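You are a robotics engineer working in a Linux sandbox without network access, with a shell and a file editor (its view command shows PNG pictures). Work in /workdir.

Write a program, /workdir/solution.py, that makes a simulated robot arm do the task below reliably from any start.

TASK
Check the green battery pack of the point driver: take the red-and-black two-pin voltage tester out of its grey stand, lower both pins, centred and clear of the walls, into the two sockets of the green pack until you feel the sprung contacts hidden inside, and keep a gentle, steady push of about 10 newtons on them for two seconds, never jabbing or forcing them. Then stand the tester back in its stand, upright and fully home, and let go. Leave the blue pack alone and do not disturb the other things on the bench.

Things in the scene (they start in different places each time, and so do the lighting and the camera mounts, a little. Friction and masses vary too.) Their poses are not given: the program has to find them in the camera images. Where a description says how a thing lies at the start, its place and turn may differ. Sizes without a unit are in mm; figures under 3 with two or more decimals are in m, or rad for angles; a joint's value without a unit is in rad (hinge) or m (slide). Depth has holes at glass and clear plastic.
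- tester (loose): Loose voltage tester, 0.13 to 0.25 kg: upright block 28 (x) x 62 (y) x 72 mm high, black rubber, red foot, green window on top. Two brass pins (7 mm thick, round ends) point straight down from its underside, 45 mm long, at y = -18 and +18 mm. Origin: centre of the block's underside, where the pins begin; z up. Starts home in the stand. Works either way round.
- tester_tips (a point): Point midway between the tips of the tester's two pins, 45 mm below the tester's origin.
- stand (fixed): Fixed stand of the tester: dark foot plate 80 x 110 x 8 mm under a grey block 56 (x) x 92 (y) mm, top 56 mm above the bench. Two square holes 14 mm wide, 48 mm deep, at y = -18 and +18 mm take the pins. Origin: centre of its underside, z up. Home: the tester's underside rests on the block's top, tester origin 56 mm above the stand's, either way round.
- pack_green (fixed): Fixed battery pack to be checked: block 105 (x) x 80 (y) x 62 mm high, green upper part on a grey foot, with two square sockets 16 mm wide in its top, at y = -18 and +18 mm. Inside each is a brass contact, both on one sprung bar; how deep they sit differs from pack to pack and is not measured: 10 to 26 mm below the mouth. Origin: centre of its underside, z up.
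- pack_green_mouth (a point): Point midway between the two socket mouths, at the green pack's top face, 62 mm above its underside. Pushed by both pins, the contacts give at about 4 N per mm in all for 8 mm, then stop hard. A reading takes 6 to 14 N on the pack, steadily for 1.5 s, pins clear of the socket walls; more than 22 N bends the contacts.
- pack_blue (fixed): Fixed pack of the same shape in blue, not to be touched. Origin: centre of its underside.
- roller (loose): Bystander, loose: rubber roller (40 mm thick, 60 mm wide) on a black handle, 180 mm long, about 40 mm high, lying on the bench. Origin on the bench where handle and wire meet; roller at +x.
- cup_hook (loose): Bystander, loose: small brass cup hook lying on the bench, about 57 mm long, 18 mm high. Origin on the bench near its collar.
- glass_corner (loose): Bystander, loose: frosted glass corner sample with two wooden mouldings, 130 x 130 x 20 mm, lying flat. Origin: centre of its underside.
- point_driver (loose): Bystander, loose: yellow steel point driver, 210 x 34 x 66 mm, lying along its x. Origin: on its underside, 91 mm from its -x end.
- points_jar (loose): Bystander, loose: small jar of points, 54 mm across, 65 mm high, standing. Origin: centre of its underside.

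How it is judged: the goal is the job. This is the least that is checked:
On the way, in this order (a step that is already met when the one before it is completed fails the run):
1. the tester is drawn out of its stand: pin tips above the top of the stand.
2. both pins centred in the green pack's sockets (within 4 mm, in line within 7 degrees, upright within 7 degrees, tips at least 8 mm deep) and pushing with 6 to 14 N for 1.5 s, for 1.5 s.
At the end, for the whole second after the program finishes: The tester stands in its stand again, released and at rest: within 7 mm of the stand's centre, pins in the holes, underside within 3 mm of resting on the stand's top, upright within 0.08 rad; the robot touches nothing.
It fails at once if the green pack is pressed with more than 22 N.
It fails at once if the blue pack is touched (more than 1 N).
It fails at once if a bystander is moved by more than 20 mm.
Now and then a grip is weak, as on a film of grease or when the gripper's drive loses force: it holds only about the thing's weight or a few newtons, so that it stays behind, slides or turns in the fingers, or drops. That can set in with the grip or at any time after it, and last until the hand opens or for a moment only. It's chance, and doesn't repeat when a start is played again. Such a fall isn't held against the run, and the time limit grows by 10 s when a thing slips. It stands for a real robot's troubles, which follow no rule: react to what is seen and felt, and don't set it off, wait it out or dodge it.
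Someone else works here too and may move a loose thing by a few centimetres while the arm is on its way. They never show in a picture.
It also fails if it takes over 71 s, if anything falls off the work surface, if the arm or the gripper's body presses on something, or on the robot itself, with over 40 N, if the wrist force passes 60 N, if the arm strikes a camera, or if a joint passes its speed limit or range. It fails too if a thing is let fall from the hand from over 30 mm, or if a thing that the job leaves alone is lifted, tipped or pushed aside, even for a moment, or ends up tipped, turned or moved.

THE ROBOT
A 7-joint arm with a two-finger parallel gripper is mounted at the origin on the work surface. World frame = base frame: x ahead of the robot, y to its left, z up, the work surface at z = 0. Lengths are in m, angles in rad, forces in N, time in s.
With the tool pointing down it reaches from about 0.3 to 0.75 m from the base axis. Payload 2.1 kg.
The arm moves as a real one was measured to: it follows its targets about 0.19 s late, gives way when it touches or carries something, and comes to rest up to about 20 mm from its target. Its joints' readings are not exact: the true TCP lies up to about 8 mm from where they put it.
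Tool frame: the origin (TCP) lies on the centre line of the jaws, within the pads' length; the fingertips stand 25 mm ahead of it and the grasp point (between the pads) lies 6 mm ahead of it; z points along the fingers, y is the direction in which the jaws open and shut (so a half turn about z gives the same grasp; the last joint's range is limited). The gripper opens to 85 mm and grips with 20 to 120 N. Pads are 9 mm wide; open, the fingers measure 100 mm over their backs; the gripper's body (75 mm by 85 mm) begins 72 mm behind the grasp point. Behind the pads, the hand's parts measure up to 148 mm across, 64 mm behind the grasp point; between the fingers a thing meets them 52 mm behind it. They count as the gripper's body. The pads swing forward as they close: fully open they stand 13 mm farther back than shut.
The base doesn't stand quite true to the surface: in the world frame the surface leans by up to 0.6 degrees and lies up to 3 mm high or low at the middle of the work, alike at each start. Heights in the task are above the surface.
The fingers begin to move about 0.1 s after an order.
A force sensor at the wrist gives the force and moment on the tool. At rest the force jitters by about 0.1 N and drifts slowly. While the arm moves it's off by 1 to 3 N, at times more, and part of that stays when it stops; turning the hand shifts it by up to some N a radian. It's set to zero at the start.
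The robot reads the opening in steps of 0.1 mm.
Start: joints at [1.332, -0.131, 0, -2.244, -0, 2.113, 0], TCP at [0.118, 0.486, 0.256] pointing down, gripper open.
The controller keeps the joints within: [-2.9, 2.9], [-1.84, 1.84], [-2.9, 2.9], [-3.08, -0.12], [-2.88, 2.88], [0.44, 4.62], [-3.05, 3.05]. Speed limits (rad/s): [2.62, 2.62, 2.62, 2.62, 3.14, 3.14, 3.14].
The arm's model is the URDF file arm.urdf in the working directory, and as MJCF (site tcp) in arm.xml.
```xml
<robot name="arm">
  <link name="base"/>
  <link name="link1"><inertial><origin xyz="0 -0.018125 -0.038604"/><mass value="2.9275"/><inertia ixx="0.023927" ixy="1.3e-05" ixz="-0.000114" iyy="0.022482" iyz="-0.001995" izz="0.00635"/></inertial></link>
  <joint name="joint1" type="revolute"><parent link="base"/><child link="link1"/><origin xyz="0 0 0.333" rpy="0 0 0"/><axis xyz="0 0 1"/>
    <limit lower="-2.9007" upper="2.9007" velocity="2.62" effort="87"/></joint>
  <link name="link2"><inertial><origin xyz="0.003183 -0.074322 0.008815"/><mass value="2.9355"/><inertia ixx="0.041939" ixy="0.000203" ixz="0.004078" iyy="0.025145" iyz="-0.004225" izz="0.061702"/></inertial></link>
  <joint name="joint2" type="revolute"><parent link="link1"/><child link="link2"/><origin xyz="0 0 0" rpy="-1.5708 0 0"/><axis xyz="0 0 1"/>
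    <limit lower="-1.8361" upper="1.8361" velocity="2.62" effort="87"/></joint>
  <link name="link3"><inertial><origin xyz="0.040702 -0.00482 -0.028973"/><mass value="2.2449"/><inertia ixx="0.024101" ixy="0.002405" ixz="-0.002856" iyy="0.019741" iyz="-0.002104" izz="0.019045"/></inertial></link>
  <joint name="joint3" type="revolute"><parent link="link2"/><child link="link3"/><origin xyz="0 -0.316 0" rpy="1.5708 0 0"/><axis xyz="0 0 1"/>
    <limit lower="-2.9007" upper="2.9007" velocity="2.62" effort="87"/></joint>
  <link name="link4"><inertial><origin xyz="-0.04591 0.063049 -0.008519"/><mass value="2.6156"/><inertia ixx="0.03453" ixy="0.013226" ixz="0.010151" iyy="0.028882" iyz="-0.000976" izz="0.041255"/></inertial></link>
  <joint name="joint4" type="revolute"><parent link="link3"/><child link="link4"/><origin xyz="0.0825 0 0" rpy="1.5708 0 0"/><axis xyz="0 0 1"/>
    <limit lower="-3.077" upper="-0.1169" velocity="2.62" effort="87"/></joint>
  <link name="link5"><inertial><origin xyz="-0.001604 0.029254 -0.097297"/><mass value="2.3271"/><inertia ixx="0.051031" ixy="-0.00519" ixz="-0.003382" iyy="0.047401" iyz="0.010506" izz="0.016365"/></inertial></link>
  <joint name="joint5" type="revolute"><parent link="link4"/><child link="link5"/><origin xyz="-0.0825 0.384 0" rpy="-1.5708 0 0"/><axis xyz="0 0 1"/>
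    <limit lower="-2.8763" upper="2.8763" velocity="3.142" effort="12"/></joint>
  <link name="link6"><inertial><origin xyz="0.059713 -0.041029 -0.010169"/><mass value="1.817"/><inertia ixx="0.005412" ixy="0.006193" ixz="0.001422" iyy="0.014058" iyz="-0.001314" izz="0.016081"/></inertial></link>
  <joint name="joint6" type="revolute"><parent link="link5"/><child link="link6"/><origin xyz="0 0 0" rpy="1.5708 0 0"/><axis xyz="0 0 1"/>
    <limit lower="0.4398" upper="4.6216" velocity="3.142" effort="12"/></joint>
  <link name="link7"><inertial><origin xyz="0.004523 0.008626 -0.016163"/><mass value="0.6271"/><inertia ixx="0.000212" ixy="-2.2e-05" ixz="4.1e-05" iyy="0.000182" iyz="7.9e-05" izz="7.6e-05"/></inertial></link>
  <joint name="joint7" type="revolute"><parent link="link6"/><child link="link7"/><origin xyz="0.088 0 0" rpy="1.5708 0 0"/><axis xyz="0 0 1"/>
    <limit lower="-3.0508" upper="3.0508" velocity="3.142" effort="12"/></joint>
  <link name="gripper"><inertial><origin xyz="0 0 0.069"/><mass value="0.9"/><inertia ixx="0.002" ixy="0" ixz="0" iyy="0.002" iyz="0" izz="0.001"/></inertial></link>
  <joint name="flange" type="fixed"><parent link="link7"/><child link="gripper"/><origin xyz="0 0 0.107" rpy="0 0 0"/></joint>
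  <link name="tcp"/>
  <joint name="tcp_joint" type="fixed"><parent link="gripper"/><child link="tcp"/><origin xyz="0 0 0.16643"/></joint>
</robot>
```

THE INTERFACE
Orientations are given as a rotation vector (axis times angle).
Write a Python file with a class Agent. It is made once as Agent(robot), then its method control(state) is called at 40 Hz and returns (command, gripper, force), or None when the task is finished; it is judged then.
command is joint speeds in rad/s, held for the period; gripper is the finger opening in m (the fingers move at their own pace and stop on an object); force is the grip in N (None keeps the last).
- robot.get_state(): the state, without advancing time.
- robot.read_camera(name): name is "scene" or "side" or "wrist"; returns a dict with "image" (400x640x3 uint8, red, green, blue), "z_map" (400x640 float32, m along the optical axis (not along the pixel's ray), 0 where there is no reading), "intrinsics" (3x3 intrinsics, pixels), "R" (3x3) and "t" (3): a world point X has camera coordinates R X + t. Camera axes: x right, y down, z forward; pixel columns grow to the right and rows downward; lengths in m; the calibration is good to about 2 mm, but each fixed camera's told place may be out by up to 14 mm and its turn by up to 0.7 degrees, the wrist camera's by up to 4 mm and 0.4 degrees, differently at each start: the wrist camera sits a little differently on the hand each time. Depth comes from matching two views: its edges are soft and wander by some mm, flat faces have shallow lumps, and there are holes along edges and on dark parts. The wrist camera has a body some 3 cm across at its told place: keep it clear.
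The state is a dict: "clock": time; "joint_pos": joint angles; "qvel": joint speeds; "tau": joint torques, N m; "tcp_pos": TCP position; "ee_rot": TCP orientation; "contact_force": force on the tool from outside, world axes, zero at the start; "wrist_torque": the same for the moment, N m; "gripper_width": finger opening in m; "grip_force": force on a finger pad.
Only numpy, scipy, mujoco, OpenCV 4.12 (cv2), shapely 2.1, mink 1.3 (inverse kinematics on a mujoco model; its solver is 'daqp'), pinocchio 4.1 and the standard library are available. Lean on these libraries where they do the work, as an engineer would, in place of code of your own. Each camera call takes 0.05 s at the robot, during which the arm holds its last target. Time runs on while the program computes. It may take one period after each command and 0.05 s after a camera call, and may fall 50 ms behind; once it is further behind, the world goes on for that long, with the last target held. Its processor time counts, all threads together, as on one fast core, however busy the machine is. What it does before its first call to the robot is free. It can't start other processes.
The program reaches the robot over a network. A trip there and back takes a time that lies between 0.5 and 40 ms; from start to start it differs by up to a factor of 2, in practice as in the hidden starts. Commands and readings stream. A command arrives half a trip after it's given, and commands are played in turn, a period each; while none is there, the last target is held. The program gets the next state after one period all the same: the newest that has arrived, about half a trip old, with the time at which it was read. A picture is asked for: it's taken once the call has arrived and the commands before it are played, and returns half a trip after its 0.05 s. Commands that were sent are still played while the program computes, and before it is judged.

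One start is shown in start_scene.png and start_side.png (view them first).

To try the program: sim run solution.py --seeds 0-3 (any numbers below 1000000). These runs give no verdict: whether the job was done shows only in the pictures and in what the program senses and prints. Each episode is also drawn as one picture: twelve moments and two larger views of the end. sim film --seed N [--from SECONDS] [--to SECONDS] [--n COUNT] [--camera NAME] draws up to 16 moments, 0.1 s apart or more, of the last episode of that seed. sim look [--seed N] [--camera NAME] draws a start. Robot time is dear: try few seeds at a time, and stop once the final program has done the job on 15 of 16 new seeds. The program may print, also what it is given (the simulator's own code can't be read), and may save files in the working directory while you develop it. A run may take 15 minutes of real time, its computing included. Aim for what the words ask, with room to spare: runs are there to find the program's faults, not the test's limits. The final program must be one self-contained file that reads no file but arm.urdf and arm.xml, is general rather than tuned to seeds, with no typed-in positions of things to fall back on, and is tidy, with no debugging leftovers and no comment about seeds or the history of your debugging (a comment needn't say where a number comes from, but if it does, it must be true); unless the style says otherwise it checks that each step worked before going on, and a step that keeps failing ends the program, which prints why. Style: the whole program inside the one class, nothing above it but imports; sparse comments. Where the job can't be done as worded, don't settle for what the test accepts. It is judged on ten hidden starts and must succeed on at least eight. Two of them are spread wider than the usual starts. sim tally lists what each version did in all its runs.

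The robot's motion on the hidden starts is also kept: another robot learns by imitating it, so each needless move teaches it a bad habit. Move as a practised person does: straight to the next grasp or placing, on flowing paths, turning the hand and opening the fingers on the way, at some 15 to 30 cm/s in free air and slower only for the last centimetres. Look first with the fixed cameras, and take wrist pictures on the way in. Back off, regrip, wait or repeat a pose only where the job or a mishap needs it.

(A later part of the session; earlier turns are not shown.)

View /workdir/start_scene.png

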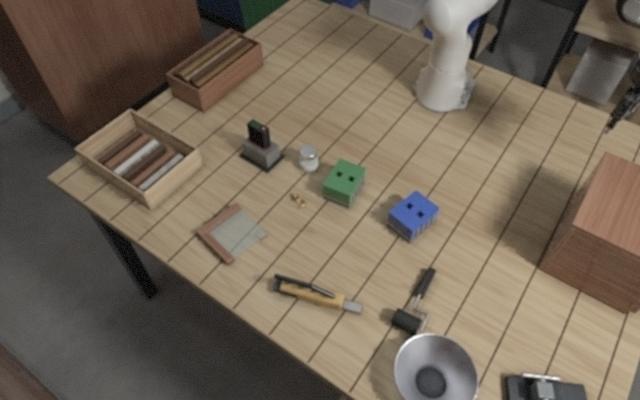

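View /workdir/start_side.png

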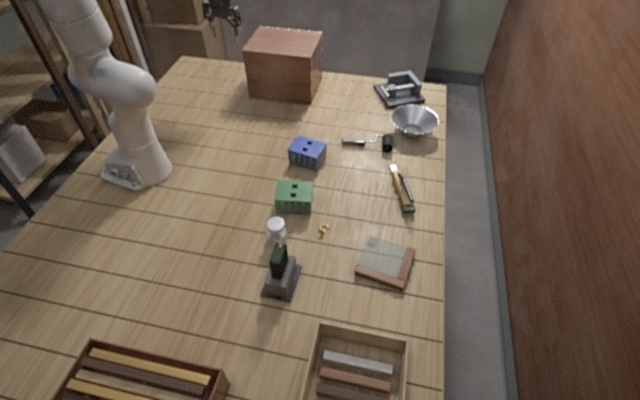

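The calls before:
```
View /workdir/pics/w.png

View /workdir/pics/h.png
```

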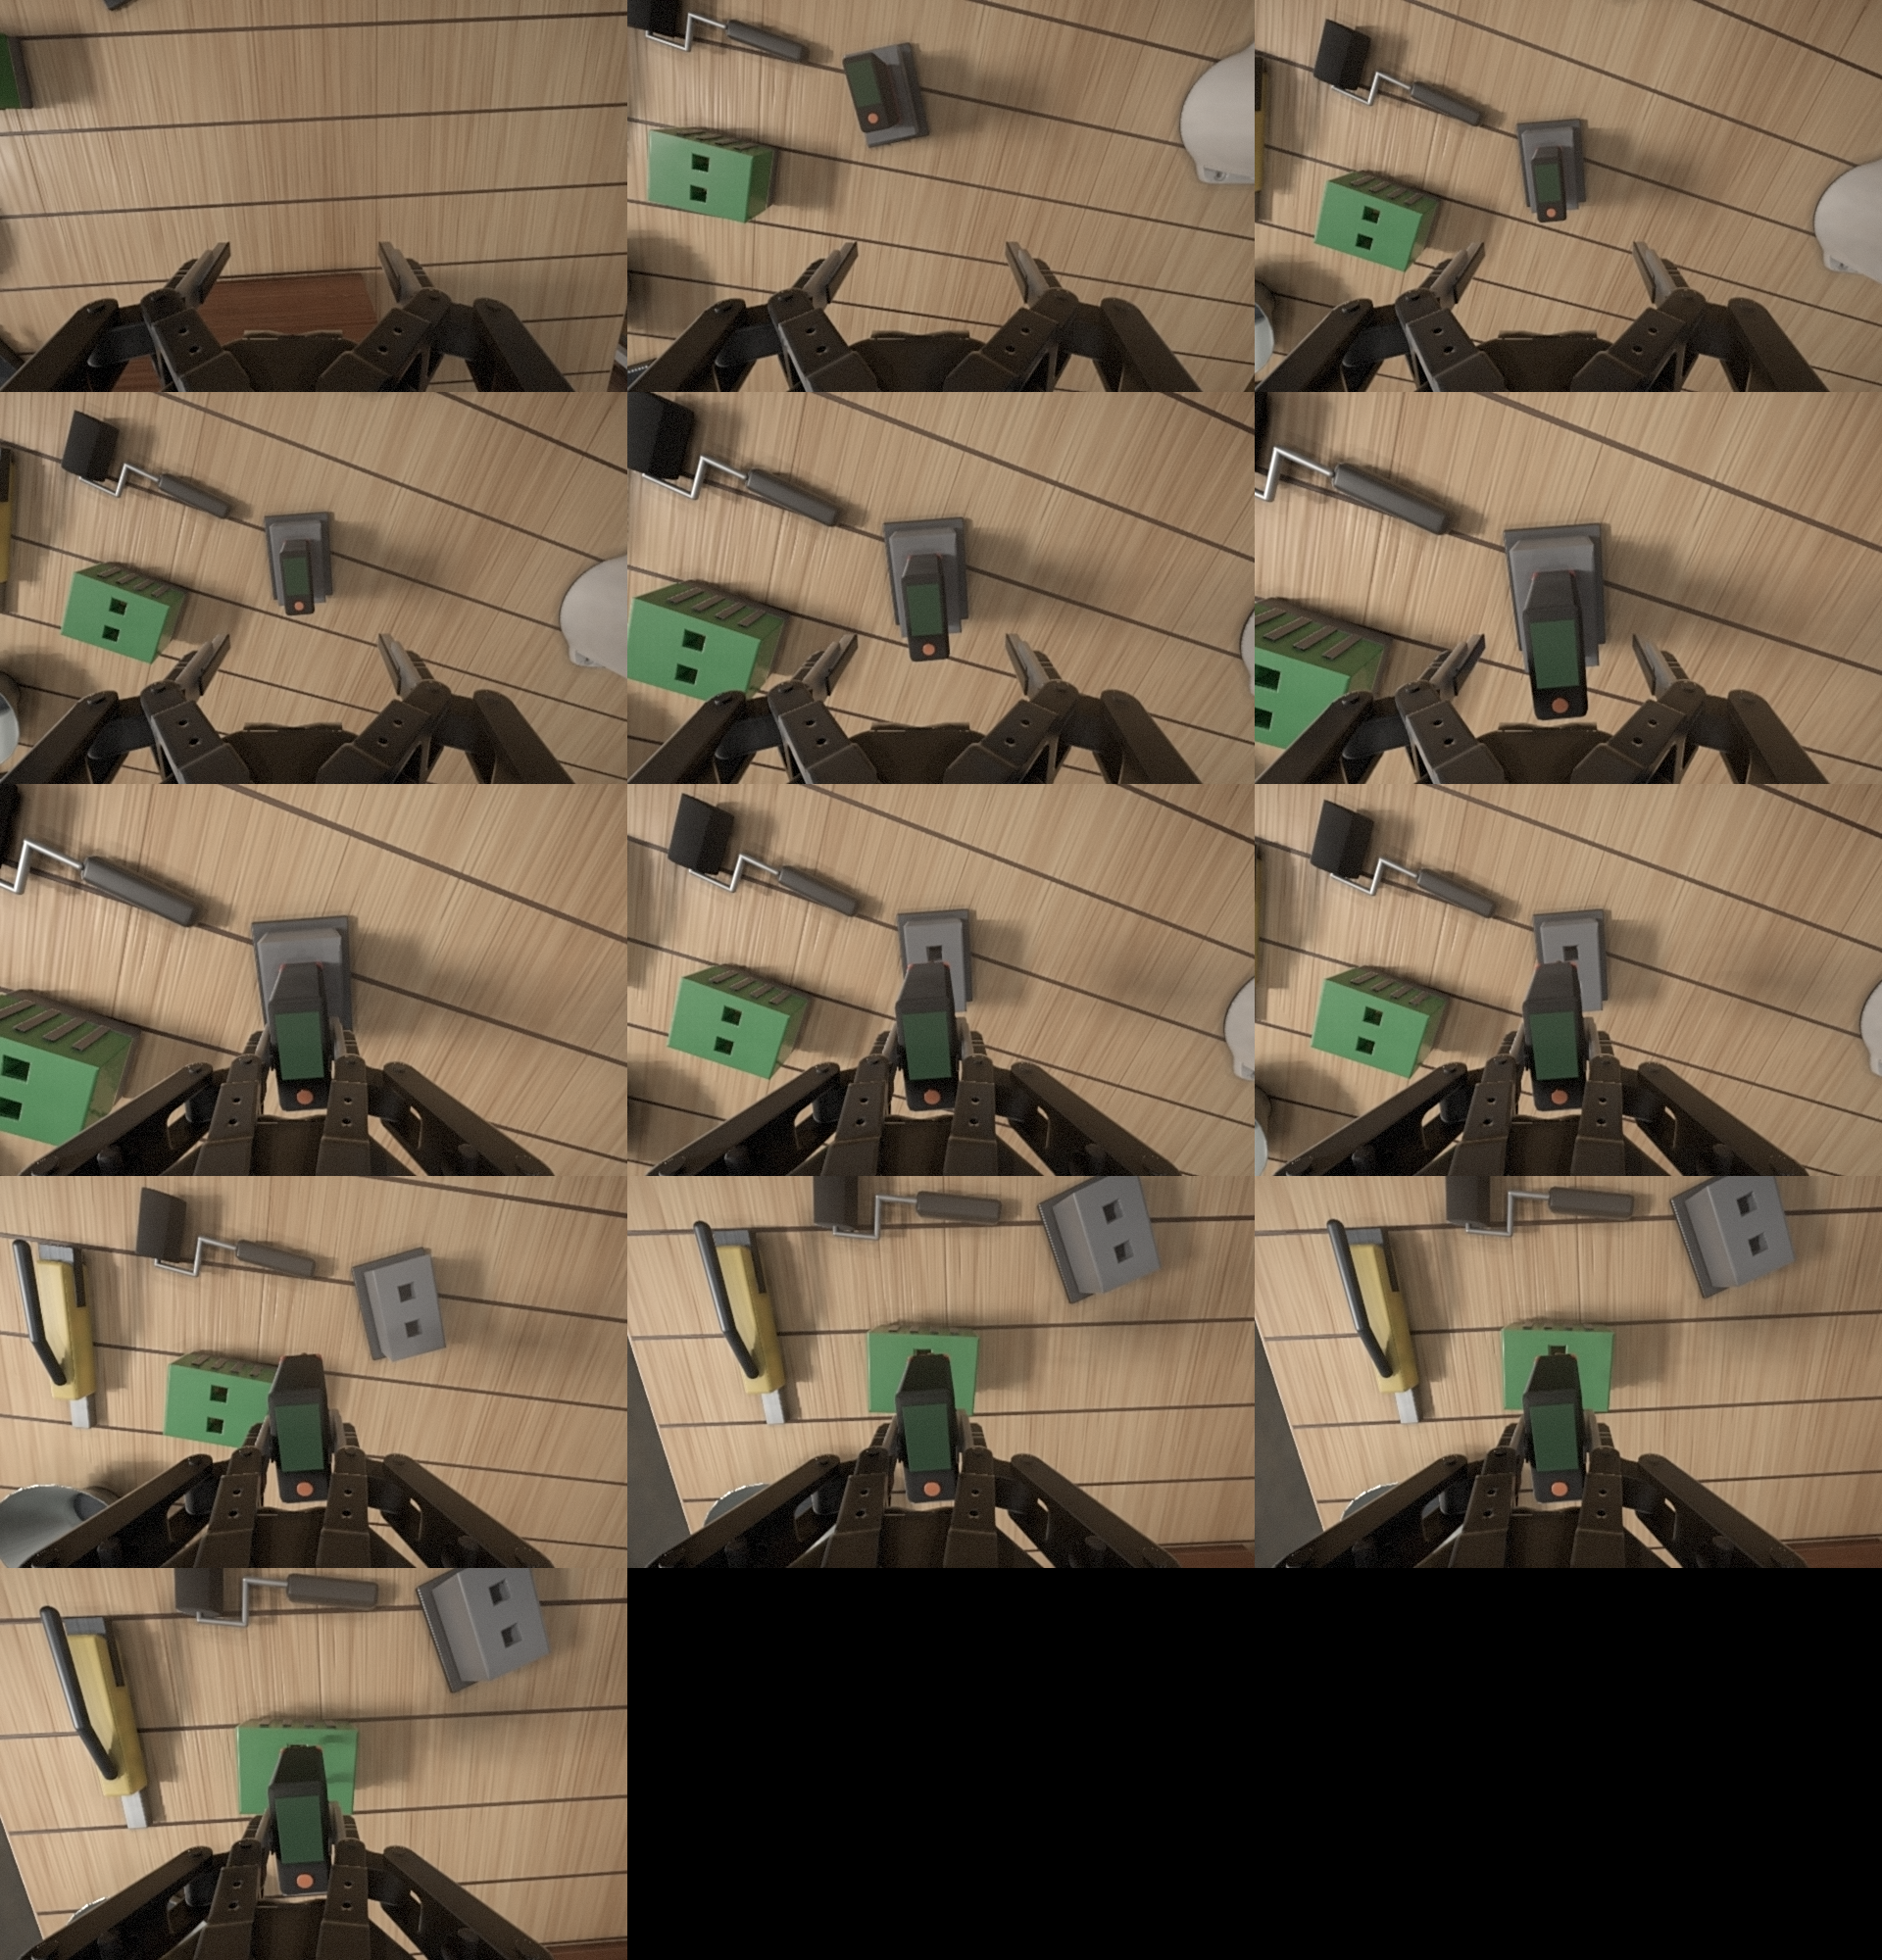

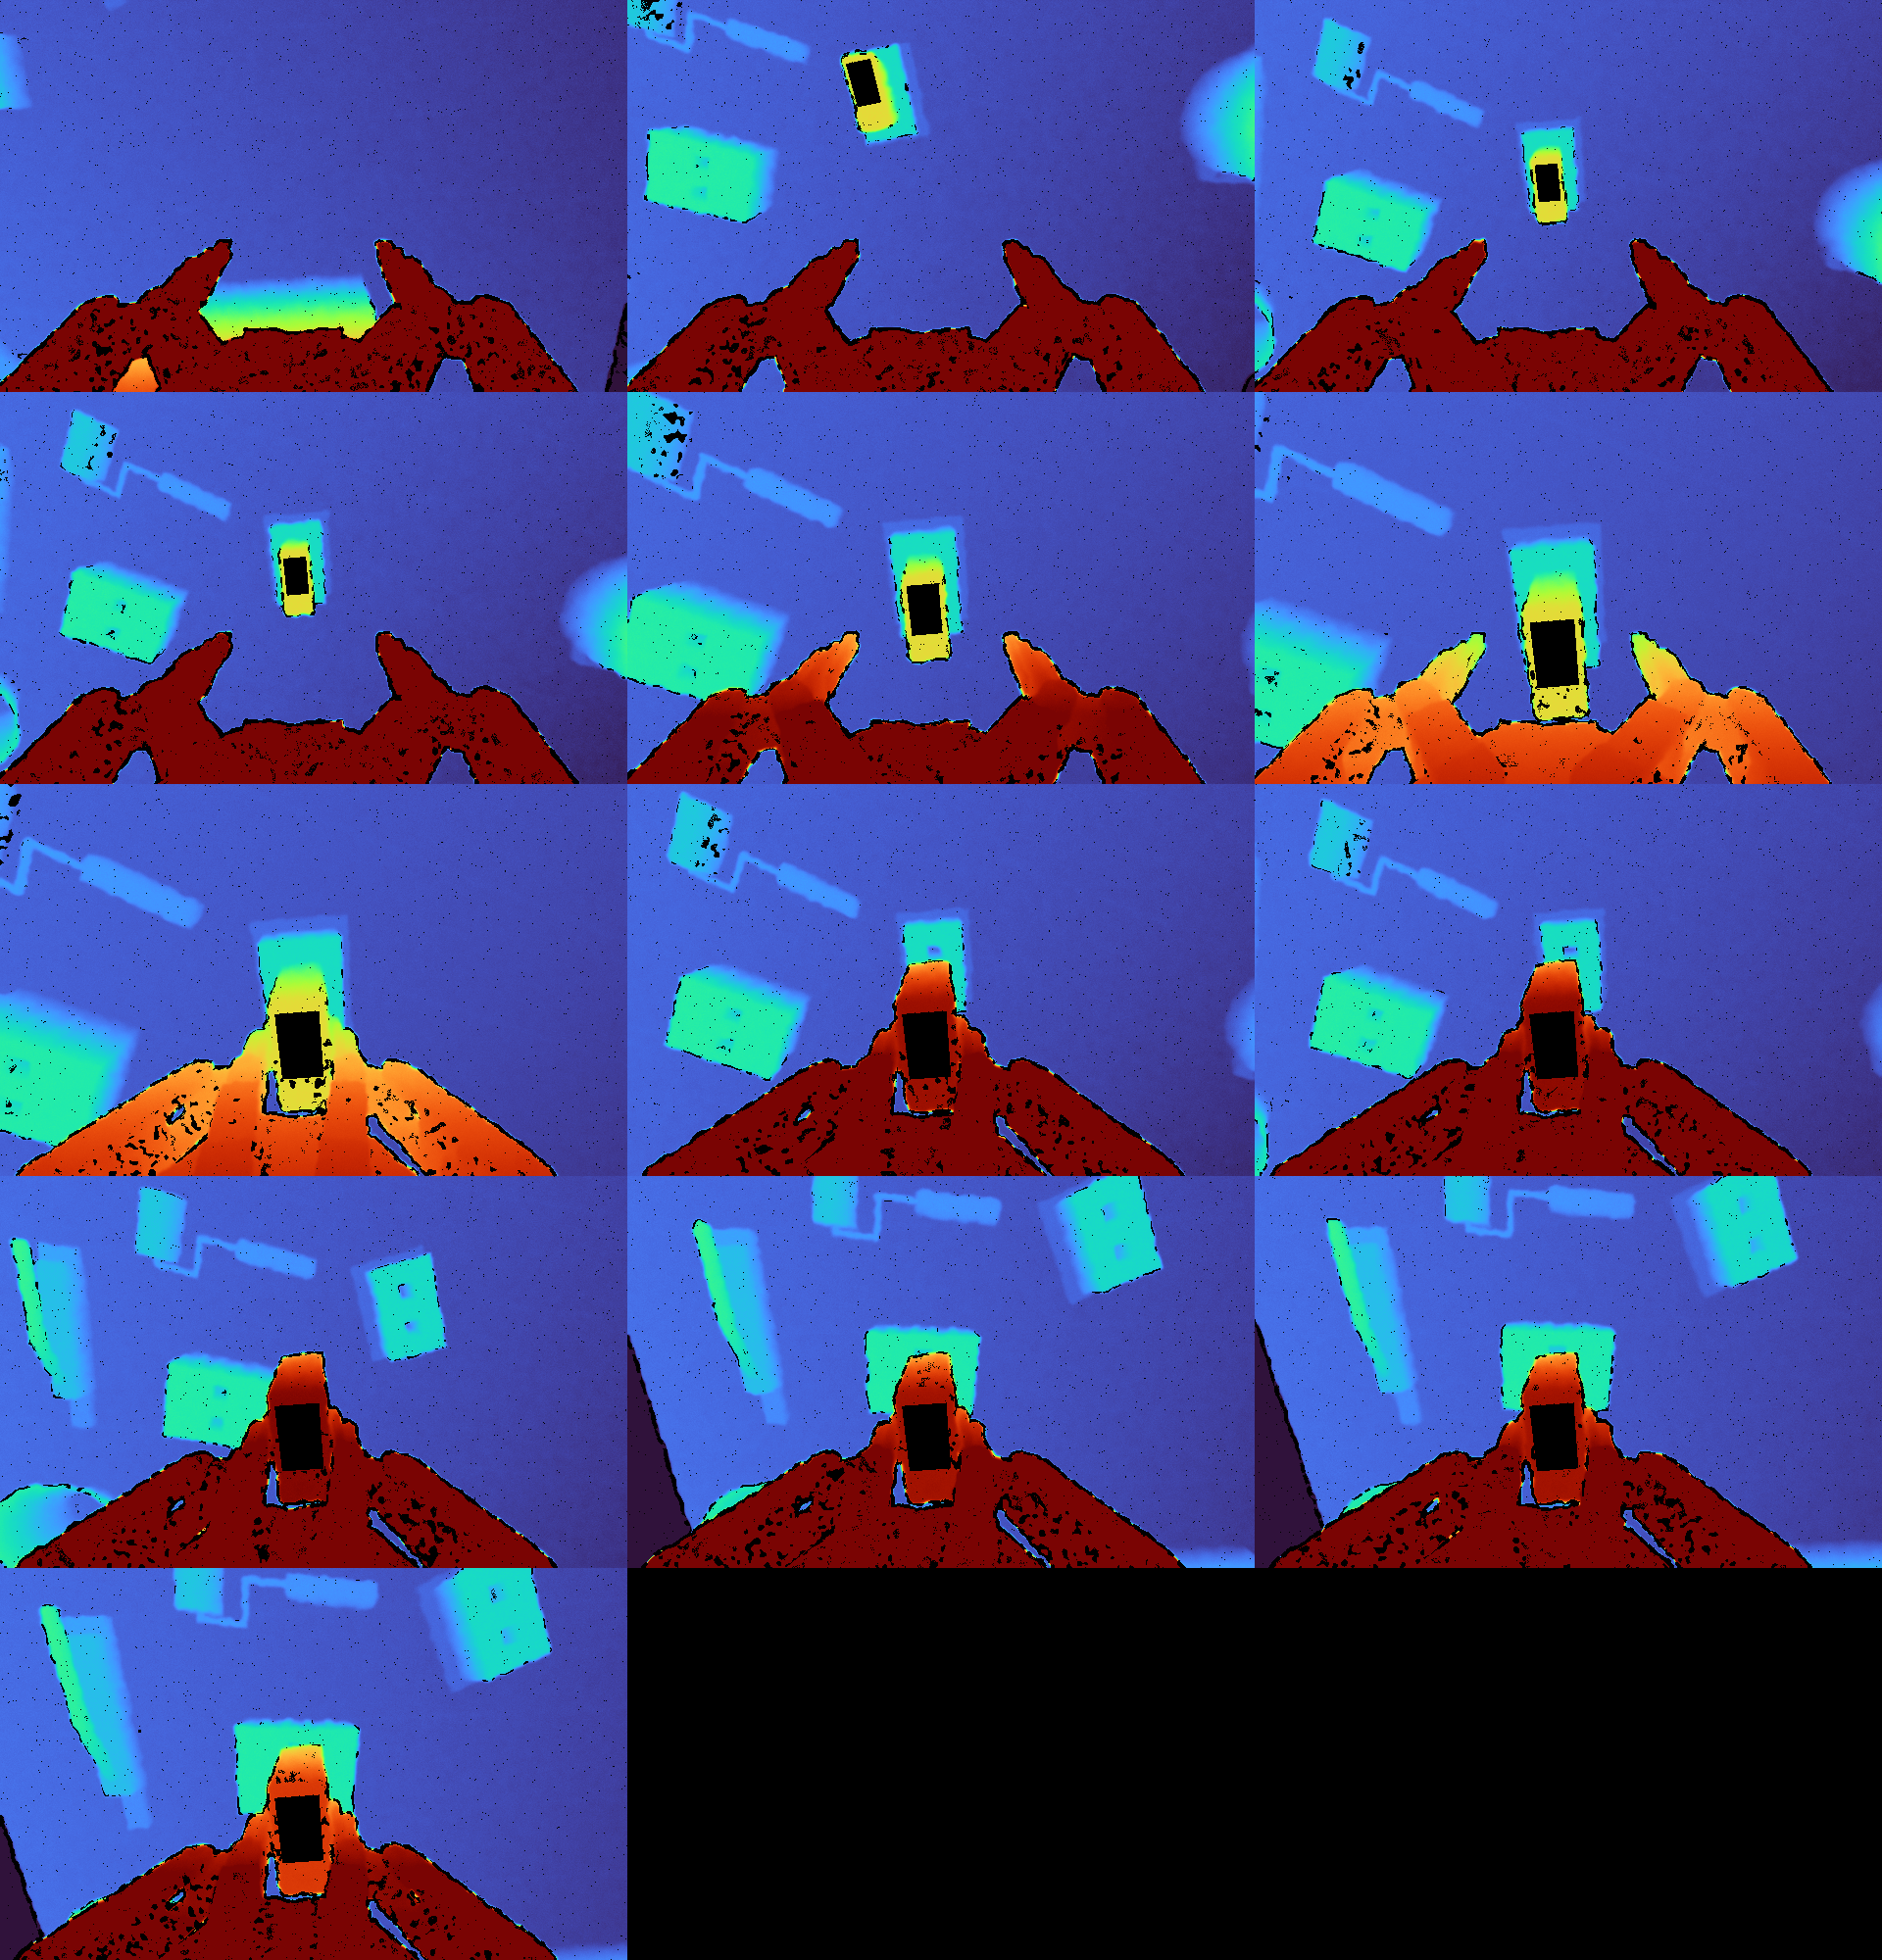

